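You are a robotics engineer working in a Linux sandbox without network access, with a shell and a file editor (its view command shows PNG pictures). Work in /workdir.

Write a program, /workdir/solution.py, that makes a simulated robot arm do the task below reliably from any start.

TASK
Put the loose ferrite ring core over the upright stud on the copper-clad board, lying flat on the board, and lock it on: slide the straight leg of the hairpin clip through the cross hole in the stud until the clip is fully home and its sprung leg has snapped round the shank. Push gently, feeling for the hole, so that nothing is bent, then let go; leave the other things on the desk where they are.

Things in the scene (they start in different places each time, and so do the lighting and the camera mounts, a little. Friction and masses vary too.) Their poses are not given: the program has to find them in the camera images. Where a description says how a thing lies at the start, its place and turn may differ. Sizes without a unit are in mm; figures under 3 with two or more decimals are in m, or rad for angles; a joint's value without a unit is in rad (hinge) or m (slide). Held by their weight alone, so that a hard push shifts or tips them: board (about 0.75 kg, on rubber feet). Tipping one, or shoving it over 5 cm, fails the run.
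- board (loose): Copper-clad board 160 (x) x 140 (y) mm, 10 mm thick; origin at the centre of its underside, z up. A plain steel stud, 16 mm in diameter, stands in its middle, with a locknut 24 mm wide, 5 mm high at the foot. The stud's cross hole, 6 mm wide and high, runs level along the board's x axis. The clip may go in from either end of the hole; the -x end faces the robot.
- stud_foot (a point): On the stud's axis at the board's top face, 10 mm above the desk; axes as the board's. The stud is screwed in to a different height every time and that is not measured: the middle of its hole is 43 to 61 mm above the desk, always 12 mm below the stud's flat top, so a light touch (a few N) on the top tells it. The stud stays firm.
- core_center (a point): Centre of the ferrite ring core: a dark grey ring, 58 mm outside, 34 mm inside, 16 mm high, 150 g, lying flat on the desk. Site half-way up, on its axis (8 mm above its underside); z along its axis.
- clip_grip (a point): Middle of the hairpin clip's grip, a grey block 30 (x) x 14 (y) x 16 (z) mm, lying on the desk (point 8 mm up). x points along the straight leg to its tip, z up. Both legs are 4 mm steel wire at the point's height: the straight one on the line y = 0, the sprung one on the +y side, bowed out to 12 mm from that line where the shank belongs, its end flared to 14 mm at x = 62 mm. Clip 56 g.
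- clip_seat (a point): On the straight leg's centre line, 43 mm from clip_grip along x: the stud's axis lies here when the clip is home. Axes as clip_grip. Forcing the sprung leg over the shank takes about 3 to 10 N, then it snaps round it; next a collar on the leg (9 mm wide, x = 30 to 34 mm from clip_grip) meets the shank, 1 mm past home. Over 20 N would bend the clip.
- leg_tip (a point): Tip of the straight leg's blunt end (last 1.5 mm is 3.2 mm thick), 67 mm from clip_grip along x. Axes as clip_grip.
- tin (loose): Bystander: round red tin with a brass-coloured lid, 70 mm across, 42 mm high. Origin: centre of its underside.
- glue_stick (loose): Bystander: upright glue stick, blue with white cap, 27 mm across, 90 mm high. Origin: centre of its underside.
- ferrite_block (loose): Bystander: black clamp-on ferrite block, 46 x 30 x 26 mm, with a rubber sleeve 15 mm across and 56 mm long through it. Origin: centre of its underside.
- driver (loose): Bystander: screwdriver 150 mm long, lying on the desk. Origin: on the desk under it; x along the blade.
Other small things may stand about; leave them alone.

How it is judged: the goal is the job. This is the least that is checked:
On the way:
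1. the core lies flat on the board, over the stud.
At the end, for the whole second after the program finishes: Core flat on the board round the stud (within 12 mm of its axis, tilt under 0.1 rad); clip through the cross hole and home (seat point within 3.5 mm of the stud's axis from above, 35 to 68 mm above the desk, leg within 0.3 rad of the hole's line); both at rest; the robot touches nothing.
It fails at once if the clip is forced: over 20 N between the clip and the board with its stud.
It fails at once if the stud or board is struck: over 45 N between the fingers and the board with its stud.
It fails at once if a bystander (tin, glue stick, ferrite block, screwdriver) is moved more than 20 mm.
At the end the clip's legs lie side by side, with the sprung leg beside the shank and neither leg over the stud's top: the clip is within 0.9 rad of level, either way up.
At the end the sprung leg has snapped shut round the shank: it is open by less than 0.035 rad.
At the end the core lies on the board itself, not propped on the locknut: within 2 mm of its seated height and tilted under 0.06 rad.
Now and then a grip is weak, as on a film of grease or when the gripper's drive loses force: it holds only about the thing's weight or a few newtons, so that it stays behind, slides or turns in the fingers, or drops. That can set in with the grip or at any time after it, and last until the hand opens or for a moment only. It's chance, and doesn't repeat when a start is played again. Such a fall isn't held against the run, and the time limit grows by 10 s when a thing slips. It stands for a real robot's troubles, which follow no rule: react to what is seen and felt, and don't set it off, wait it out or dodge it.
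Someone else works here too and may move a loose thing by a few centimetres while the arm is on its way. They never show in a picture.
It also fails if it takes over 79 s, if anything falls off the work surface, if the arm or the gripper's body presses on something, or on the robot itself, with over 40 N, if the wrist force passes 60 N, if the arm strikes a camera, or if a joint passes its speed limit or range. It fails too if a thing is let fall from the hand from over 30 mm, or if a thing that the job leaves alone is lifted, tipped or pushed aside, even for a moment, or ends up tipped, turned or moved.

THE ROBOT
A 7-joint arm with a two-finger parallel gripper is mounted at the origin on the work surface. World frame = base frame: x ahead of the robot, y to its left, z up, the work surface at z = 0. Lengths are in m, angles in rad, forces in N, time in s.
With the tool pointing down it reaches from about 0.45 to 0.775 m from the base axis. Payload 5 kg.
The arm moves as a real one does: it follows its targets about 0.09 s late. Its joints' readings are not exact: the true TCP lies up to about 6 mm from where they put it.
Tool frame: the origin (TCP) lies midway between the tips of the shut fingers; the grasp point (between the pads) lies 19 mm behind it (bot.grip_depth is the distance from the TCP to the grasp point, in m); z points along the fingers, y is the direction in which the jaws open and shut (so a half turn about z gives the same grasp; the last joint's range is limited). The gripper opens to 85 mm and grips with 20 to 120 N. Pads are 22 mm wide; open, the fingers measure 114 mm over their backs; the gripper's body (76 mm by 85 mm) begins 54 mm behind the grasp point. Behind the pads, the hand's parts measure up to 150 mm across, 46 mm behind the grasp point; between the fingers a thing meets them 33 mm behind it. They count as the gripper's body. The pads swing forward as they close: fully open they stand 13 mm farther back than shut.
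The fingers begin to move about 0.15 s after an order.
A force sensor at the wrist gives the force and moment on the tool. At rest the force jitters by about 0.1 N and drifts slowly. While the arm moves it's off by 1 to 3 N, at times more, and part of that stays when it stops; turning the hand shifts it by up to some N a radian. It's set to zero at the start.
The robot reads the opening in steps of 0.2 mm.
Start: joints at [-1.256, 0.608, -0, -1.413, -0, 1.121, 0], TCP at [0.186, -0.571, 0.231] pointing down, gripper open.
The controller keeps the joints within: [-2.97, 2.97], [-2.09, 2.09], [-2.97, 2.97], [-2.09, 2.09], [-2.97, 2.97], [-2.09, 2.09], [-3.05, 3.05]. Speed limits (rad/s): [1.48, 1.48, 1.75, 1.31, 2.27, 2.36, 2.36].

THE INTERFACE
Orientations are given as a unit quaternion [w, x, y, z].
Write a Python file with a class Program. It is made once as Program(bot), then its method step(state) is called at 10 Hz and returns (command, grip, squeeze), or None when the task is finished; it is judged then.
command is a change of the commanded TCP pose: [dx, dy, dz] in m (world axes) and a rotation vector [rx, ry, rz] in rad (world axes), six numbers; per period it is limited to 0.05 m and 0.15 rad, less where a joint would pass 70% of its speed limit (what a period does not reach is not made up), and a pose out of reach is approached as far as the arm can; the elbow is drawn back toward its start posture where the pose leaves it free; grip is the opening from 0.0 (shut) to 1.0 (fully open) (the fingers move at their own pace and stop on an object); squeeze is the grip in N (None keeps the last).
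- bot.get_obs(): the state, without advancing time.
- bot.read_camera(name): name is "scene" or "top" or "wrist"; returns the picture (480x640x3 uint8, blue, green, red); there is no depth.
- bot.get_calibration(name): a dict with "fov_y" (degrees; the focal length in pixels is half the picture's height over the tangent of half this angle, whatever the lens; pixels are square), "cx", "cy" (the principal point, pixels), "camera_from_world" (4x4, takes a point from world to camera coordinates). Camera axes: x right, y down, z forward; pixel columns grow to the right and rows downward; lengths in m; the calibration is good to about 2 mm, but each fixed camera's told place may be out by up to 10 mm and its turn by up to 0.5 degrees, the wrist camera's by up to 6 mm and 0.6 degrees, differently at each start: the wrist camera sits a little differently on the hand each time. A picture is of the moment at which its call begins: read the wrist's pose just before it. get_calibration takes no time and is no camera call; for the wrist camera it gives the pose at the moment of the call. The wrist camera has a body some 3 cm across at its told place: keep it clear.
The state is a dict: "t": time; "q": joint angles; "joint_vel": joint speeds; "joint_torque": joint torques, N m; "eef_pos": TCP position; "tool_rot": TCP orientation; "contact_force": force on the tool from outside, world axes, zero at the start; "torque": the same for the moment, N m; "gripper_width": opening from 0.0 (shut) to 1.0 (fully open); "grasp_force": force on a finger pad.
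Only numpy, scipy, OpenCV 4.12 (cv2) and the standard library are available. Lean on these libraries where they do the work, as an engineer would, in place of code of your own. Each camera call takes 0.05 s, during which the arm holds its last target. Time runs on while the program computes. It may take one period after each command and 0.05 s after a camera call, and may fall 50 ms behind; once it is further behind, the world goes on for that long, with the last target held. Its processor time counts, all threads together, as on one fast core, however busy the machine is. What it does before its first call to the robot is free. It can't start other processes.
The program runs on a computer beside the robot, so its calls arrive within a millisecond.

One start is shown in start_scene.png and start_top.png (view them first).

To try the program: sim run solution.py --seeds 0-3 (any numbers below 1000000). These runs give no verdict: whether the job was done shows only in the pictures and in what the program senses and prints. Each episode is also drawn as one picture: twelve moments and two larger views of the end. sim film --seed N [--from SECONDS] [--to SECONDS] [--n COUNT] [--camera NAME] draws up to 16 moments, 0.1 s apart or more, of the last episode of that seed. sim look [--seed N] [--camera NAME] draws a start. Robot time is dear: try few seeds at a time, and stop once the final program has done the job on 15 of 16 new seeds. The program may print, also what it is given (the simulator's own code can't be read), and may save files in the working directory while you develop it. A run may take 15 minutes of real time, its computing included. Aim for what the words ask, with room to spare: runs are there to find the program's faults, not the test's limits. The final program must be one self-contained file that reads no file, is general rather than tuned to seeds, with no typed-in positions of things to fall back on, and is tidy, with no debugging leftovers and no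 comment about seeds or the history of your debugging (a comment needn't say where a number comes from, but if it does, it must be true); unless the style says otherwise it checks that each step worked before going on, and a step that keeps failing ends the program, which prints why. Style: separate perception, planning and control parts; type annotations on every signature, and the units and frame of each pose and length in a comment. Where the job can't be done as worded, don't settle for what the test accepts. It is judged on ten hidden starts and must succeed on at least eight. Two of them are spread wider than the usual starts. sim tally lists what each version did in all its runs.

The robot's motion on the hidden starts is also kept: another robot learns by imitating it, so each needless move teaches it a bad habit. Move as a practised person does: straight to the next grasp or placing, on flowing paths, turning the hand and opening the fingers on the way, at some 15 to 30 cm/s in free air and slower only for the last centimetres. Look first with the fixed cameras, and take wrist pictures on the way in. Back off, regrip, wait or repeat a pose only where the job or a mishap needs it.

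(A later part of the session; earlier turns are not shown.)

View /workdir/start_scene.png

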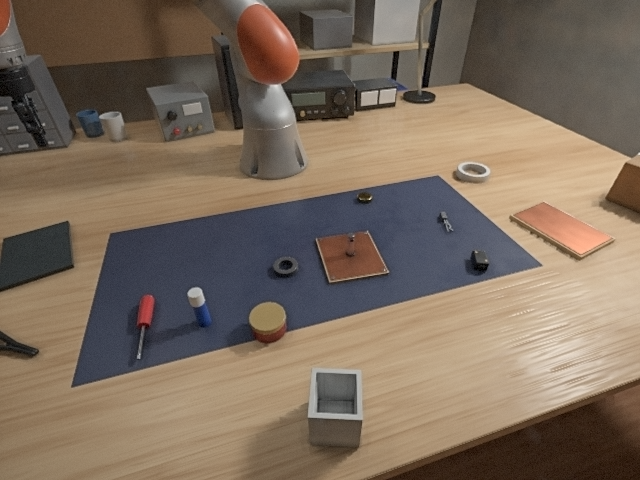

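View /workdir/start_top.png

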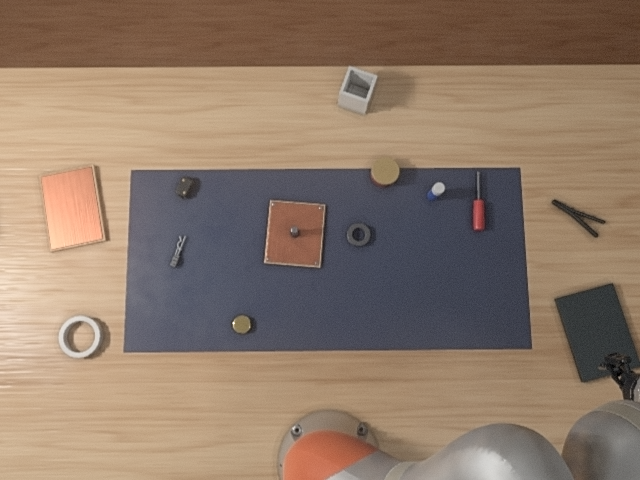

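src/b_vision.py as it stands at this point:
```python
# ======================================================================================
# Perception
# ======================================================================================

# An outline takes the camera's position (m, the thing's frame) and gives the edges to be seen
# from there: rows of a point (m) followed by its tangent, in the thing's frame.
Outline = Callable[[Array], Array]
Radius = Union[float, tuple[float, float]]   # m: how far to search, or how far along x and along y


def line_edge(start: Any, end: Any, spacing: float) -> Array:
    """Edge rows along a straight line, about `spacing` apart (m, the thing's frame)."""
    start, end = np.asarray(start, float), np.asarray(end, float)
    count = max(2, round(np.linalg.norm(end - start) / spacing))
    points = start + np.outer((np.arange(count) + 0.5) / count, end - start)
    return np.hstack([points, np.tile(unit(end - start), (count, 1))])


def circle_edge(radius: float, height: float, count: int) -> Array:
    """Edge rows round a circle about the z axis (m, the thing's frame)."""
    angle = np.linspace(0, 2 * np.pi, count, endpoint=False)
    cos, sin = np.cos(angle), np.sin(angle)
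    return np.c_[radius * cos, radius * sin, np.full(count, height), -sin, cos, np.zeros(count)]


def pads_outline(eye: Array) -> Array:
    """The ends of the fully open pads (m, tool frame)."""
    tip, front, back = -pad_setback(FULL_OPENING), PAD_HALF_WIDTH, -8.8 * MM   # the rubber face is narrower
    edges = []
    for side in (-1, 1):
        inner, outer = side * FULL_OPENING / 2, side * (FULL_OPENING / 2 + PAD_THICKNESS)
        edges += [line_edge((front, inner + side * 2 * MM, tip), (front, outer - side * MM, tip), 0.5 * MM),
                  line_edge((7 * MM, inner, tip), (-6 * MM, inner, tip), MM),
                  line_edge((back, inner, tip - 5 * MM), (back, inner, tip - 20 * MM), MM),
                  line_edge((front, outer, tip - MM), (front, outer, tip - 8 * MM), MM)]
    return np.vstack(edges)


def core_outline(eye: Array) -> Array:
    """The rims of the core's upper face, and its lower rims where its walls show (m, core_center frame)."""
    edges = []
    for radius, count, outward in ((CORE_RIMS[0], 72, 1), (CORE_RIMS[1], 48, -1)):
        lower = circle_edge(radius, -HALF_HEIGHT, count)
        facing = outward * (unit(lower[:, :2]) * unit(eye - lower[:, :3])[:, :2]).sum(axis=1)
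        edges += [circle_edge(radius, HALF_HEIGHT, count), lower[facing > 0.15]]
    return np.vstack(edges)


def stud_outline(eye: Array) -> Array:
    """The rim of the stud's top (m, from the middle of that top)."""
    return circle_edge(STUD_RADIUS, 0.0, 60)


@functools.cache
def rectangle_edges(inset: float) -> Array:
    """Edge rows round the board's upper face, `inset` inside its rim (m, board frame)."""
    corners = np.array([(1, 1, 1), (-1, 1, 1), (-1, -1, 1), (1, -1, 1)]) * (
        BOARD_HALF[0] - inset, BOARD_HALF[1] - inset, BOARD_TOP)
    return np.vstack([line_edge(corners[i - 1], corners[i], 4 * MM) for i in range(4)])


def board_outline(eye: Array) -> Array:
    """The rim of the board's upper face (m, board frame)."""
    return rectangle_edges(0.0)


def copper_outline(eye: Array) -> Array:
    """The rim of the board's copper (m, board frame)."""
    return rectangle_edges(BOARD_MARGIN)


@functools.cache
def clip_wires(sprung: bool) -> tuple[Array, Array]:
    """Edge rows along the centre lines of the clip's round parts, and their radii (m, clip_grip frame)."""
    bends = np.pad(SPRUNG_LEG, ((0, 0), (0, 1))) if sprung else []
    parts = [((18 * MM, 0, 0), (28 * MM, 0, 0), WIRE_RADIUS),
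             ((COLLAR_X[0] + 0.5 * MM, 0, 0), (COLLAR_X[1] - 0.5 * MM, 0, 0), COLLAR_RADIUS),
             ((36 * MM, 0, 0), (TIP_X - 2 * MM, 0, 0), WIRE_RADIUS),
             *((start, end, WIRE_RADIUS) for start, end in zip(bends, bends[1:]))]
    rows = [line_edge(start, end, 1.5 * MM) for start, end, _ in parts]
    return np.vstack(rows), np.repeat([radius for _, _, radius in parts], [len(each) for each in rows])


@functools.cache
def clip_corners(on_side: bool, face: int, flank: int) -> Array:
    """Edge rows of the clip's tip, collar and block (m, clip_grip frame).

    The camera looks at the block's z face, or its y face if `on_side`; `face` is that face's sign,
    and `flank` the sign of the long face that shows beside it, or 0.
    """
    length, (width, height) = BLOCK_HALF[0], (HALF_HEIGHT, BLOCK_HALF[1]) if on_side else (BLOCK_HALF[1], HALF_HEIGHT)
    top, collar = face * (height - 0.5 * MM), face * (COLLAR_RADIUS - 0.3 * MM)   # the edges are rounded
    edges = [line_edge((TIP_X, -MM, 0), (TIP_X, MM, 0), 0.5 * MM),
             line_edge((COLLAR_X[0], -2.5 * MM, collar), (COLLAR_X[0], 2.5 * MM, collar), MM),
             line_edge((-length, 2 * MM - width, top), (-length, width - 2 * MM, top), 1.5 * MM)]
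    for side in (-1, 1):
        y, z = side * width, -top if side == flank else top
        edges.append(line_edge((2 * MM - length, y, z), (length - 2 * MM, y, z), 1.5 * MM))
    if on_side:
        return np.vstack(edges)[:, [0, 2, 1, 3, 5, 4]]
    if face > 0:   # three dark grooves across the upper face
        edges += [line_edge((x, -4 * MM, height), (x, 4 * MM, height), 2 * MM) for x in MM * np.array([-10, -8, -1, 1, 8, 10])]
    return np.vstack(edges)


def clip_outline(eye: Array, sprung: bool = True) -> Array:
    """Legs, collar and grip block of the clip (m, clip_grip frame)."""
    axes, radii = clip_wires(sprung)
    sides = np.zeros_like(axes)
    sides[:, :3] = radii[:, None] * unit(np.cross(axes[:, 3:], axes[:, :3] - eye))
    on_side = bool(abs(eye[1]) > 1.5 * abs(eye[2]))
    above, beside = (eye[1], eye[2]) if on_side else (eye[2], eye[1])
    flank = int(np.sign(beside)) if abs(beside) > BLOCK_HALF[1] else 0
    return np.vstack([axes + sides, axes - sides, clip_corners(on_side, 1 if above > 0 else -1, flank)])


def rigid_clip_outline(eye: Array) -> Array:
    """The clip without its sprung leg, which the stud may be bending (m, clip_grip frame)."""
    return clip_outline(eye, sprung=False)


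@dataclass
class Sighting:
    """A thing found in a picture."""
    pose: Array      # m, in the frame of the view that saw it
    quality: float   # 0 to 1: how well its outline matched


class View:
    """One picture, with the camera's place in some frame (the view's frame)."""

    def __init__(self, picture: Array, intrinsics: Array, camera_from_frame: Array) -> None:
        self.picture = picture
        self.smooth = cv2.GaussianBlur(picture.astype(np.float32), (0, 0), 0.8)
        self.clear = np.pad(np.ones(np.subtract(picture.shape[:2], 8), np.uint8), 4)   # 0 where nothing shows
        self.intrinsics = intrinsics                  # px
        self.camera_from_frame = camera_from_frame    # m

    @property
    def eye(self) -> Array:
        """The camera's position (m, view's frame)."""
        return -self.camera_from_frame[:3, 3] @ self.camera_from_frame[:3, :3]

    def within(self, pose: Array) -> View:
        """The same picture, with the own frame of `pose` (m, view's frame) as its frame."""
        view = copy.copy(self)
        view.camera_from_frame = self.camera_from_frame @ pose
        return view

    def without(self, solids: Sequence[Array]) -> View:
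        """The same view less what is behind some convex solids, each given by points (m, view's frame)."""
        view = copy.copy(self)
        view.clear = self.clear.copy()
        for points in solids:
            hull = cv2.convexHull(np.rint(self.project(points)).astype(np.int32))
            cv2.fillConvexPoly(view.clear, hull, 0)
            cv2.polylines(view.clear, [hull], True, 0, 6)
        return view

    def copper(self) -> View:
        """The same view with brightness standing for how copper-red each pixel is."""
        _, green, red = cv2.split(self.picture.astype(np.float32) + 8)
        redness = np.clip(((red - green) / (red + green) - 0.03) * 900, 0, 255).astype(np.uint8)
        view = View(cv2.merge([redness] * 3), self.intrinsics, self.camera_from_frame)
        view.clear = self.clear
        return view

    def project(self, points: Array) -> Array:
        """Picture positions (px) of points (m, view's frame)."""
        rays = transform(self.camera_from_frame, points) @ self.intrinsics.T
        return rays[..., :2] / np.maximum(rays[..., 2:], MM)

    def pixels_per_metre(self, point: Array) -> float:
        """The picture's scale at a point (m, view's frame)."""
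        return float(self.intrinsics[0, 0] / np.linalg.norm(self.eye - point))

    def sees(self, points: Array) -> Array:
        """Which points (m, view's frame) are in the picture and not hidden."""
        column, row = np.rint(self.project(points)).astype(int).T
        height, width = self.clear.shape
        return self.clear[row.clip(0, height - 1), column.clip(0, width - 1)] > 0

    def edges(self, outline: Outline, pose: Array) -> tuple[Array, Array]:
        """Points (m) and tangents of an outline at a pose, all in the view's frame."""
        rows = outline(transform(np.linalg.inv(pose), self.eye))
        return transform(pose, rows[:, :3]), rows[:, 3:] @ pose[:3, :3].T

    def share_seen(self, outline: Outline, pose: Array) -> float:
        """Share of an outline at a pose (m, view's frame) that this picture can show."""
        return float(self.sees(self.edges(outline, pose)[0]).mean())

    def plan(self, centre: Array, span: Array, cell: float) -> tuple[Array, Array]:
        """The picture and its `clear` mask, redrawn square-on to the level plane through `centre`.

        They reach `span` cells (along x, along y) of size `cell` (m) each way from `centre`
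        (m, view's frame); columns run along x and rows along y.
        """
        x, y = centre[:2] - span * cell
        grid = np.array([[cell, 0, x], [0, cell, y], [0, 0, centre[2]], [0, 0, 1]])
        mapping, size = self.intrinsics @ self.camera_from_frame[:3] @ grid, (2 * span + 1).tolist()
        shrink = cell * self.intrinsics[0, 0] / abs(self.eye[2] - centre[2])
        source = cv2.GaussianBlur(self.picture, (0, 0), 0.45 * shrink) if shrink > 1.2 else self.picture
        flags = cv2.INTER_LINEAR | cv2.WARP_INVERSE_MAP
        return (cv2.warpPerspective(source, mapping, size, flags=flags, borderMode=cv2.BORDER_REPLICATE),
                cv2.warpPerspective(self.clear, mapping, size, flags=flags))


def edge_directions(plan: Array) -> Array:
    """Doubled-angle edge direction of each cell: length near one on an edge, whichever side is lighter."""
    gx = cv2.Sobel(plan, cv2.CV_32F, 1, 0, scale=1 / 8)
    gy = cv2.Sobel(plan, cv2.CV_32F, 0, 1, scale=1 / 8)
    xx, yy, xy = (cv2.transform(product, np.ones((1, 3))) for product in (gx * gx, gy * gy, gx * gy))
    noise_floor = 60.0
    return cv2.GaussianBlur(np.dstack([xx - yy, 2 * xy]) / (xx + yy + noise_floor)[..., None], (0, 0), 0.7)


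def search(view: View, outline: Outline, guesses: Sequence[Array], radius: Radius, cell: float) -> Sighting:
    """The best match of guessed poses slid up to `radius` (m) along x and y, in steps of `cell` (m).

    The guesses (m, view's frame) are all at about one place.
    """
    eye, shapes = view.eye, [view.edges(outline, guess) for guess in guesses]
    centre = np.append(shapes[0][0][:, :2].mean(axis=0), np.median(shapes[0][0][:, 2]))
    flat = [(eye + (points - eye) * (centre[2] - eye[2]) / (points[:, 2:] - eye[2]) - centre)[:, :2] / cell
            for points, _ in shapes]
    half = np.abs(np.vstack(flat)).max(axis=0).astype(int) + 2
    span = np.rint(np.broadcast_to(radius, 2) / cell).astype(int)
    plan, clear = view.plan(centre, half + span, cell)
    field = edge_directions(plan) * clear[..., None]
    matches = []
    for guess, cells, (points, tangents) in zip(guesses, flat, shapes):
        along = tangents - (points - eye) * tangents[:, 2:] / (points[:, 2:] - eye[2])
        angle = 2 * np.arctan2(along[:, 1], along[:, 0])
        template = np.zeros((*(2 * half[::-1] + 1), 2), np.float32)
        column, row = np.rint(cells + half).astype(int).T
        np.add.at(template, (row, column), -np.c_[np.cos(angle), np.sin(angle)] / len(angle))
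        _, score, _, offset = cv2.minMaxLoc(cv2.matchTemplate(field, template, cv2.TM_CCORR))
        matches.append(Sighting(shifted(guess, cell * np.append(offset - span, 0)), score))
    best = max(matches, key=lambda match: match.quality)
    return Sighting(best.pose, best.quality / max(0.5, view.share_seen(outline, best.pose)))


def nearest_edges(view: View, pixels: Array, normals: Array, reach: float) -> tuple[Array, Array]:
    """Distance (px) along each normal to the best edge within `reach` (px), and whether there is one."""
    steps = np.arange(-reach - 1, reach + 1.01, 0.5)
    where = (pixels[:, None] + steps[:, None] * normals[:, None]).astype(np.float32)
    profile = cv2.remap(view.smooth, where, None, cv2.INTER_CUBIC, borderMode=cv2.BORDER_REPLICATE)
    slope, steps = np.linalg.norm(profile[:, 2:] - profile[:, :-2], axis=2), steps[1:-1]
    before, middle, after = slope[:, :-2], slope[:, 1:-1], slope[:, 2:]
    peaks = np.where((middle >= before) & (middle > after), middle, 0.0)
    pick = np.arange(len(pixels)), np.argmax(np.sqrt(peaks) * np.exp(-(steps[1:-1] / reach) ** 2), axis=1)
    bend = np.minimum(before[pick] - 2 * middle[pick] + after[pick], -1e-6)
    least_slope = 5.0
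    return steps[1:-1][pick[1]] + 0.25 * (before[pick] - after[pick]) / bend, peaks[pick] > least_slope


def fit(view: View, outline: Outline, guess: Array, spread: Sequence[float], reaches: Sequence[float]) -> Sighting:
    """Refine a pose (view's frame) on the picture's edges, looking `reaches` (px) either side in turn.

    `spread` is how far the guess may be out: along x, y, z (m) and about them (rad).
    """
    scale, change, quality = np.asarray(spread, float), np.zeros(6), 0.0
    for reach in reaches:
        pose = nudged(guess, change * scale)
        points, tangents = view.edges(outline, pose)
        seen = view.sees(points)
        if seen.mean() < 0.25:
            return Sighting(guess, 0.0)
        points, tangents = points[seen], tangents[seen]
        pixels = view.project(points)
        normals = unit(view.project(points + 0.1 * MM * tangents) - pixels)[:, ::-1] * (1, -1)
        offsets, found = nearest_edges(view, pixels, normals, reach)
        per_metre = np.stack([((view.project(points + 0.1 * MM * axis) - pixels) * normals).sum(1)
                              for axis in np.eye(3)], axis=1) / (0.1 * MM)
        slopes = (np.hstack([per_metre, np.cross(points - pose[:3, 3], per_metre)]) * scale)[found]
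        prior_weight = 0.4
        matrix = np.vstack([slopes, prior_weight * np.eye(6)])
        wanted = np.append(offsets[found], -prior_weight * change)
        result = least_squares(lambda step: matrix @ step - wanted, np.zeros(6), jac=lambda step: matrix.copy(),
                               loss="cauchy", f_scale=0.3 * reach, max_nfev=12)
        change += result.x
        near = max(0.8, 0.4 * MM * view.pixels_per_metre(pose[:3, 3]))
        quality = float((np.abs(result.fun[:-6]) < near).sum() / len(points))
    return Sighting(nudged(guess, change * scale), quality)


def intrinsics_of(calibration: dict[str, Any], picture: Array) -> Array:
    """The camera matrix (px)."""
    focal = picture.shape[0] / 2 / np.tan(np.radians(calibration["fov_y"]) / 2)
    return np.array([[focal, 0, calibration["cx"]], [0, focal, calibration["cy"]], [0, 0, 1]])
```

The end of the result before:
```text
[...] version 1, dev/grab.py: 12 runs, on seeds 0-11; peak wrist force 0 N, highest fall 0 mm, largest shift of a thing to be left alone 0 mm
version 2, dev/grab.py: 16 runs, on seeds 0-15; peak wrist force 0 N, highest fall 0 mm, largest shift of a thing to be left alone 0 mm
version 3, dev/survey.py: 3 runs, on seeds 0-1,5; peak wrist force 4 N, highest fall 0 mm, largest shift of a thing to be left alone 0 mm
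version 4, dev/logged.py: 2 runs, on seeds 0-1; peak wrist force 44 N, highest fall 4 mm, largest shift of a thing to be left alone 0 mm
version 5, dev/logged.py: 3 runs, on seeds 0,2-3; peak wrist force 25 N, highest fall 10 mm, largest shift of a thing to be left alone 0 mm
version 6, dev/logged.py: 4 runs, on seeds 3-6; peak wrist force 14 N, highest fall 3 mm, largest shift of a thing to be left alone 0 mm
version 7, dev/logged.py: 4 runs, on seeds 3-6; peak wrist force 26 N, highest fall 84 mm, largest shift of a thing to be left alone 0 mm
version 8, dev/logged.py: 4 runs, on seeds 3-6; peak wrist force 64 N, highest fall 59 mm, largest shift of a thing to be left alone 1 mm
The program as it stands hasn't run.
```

```bash
cd /workdir && cat dev/t5.py; python3 - <<'E'
exec(open('dev/ed.py').read())
s=open('src/b_vision.py').read()
a=s.index('@functools.cache\ndef clip_corners'); b=s.index('def rigid_clip_outline')
s=s[:a]+'''@functools.cache
def clip_corners(face: int, flank: int) -> Array:
    """Edge rows of the clip's tip, collar and block (m, clip_grip frame).

    `face` is the sign of the block's z face that the camera sees, `flank` that of its y face, or 0.
    """
    length, width = BLOCK_HALF
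    top, collar = face * (HALF_HEIGHT - 0.5 * MM), face * (COLLAR_RADIUS - 0.3 * MM)   # the edges are rounded
    edges = [line_edge((TIP_X, -MM, 0), (TIP_X, MM, 0), 0.5 * MM),
             line_edge((COLLAR_X[0], -2.5 * MM, collar), (COLLAR_X[0], 2.5 * MM, collar), MM),
             line_edge((-length, 2 * MM - width, top), (-length, width - 2 * MM, top), 1.5 * MM)]
    for side in (-1, 1):
        y, z = side * width, -top if side == flank else top
        edges.append(line_edge((2 * MM - length, y, z), (length - 2 * MM, y, z), 1.5 * MM))
    if face > 0:   # three dark grooves across the upper face
        edges += [line_edge((x, -4 * MM, HALF_HEIGHT), (x, 4 * MM, HALF_HEIGHT), 2 * MM)
                  for x in MM * np.array([-10, -8, -1, 1, 8, 10])]
    return np.vstack(edges)


def clip_outline(eye: Array, sprung: bool = True) -> Array:
    """Legs, collar and grip block of the clip (m, clip_grip frame)."""
    axes, radii = clip_wires(sprung)
    sides = np.zeros_like(axes)
    sides[:, :3] = radii[:, None] * unit(np.cross(axes[:, 3:], axes[:, :3] - eye))
    flank = int(np.sign(eye[1])) if abs(eye[1]) > BLOCK_HALF[1] else 0
    return np.vstack([axes + sides, axes - sides, clip_corners(1 if eye[2] > 0 else -1, flank)])


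'''+s[b:]
open('src/b_vision_flat.txt','w').write(s)
E
mv src/b_vision_flat.txt dev/b_vision_flat.py; cp src/b_vision.py dev/b_vision_onside.py
```

```text
exec(open('dev/u.py').read())
ims=[];items=[(f[-9:-4],*pickle.load(open(f,'rb'))['top']) for f in sorted(glob.glob('data/start_*'))]
cal0=items[1][2]
items+=[(f[15:-4],cv2.imread(f),cal0) for f in sorted(glob.glob('data/look/*'))]
for n,im,cal in items:
    DBG=[]
    t=[time.process_time()];v=View(im,intrinsics_of(cal,im),cal['camera_from_world'])
    S=Survey(v);t.append(time.process_time());c=S.core();t.append(time.process_time());k=S.clip();t.append(time.process_time());b=S.board();t.append(time.process_time())
    print(n,np.diff(t),[None if p is None else desc(p)[[0,1,5]].astype(int).tolist() for p in(c,k,b)],sorted(DBG,key=lambda d:-d[0]-.5*d[1])[:2])
    o=im.copy()
    for p in(c,k,b):
        if p is not None:
            q=v.project(transform(p,[(-.04,0,0),(.12,0,0),(0,0,0)])).astype(int).tolist();cv2.line(o,q[2],q[1],(0,255,0),1);cv2.circle(o,q[2],18,(0,255,255))
    o=o[110:390,60:560].copy();cv2.putText(o,n,(5,20),0,.6,(0,0,255),2);ims.append(o)
sheet(ims[16:36],4);sheet(ims[36:56],4,'pics/b.png');sheet(ims[56:],4,'pics/c.png')
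```

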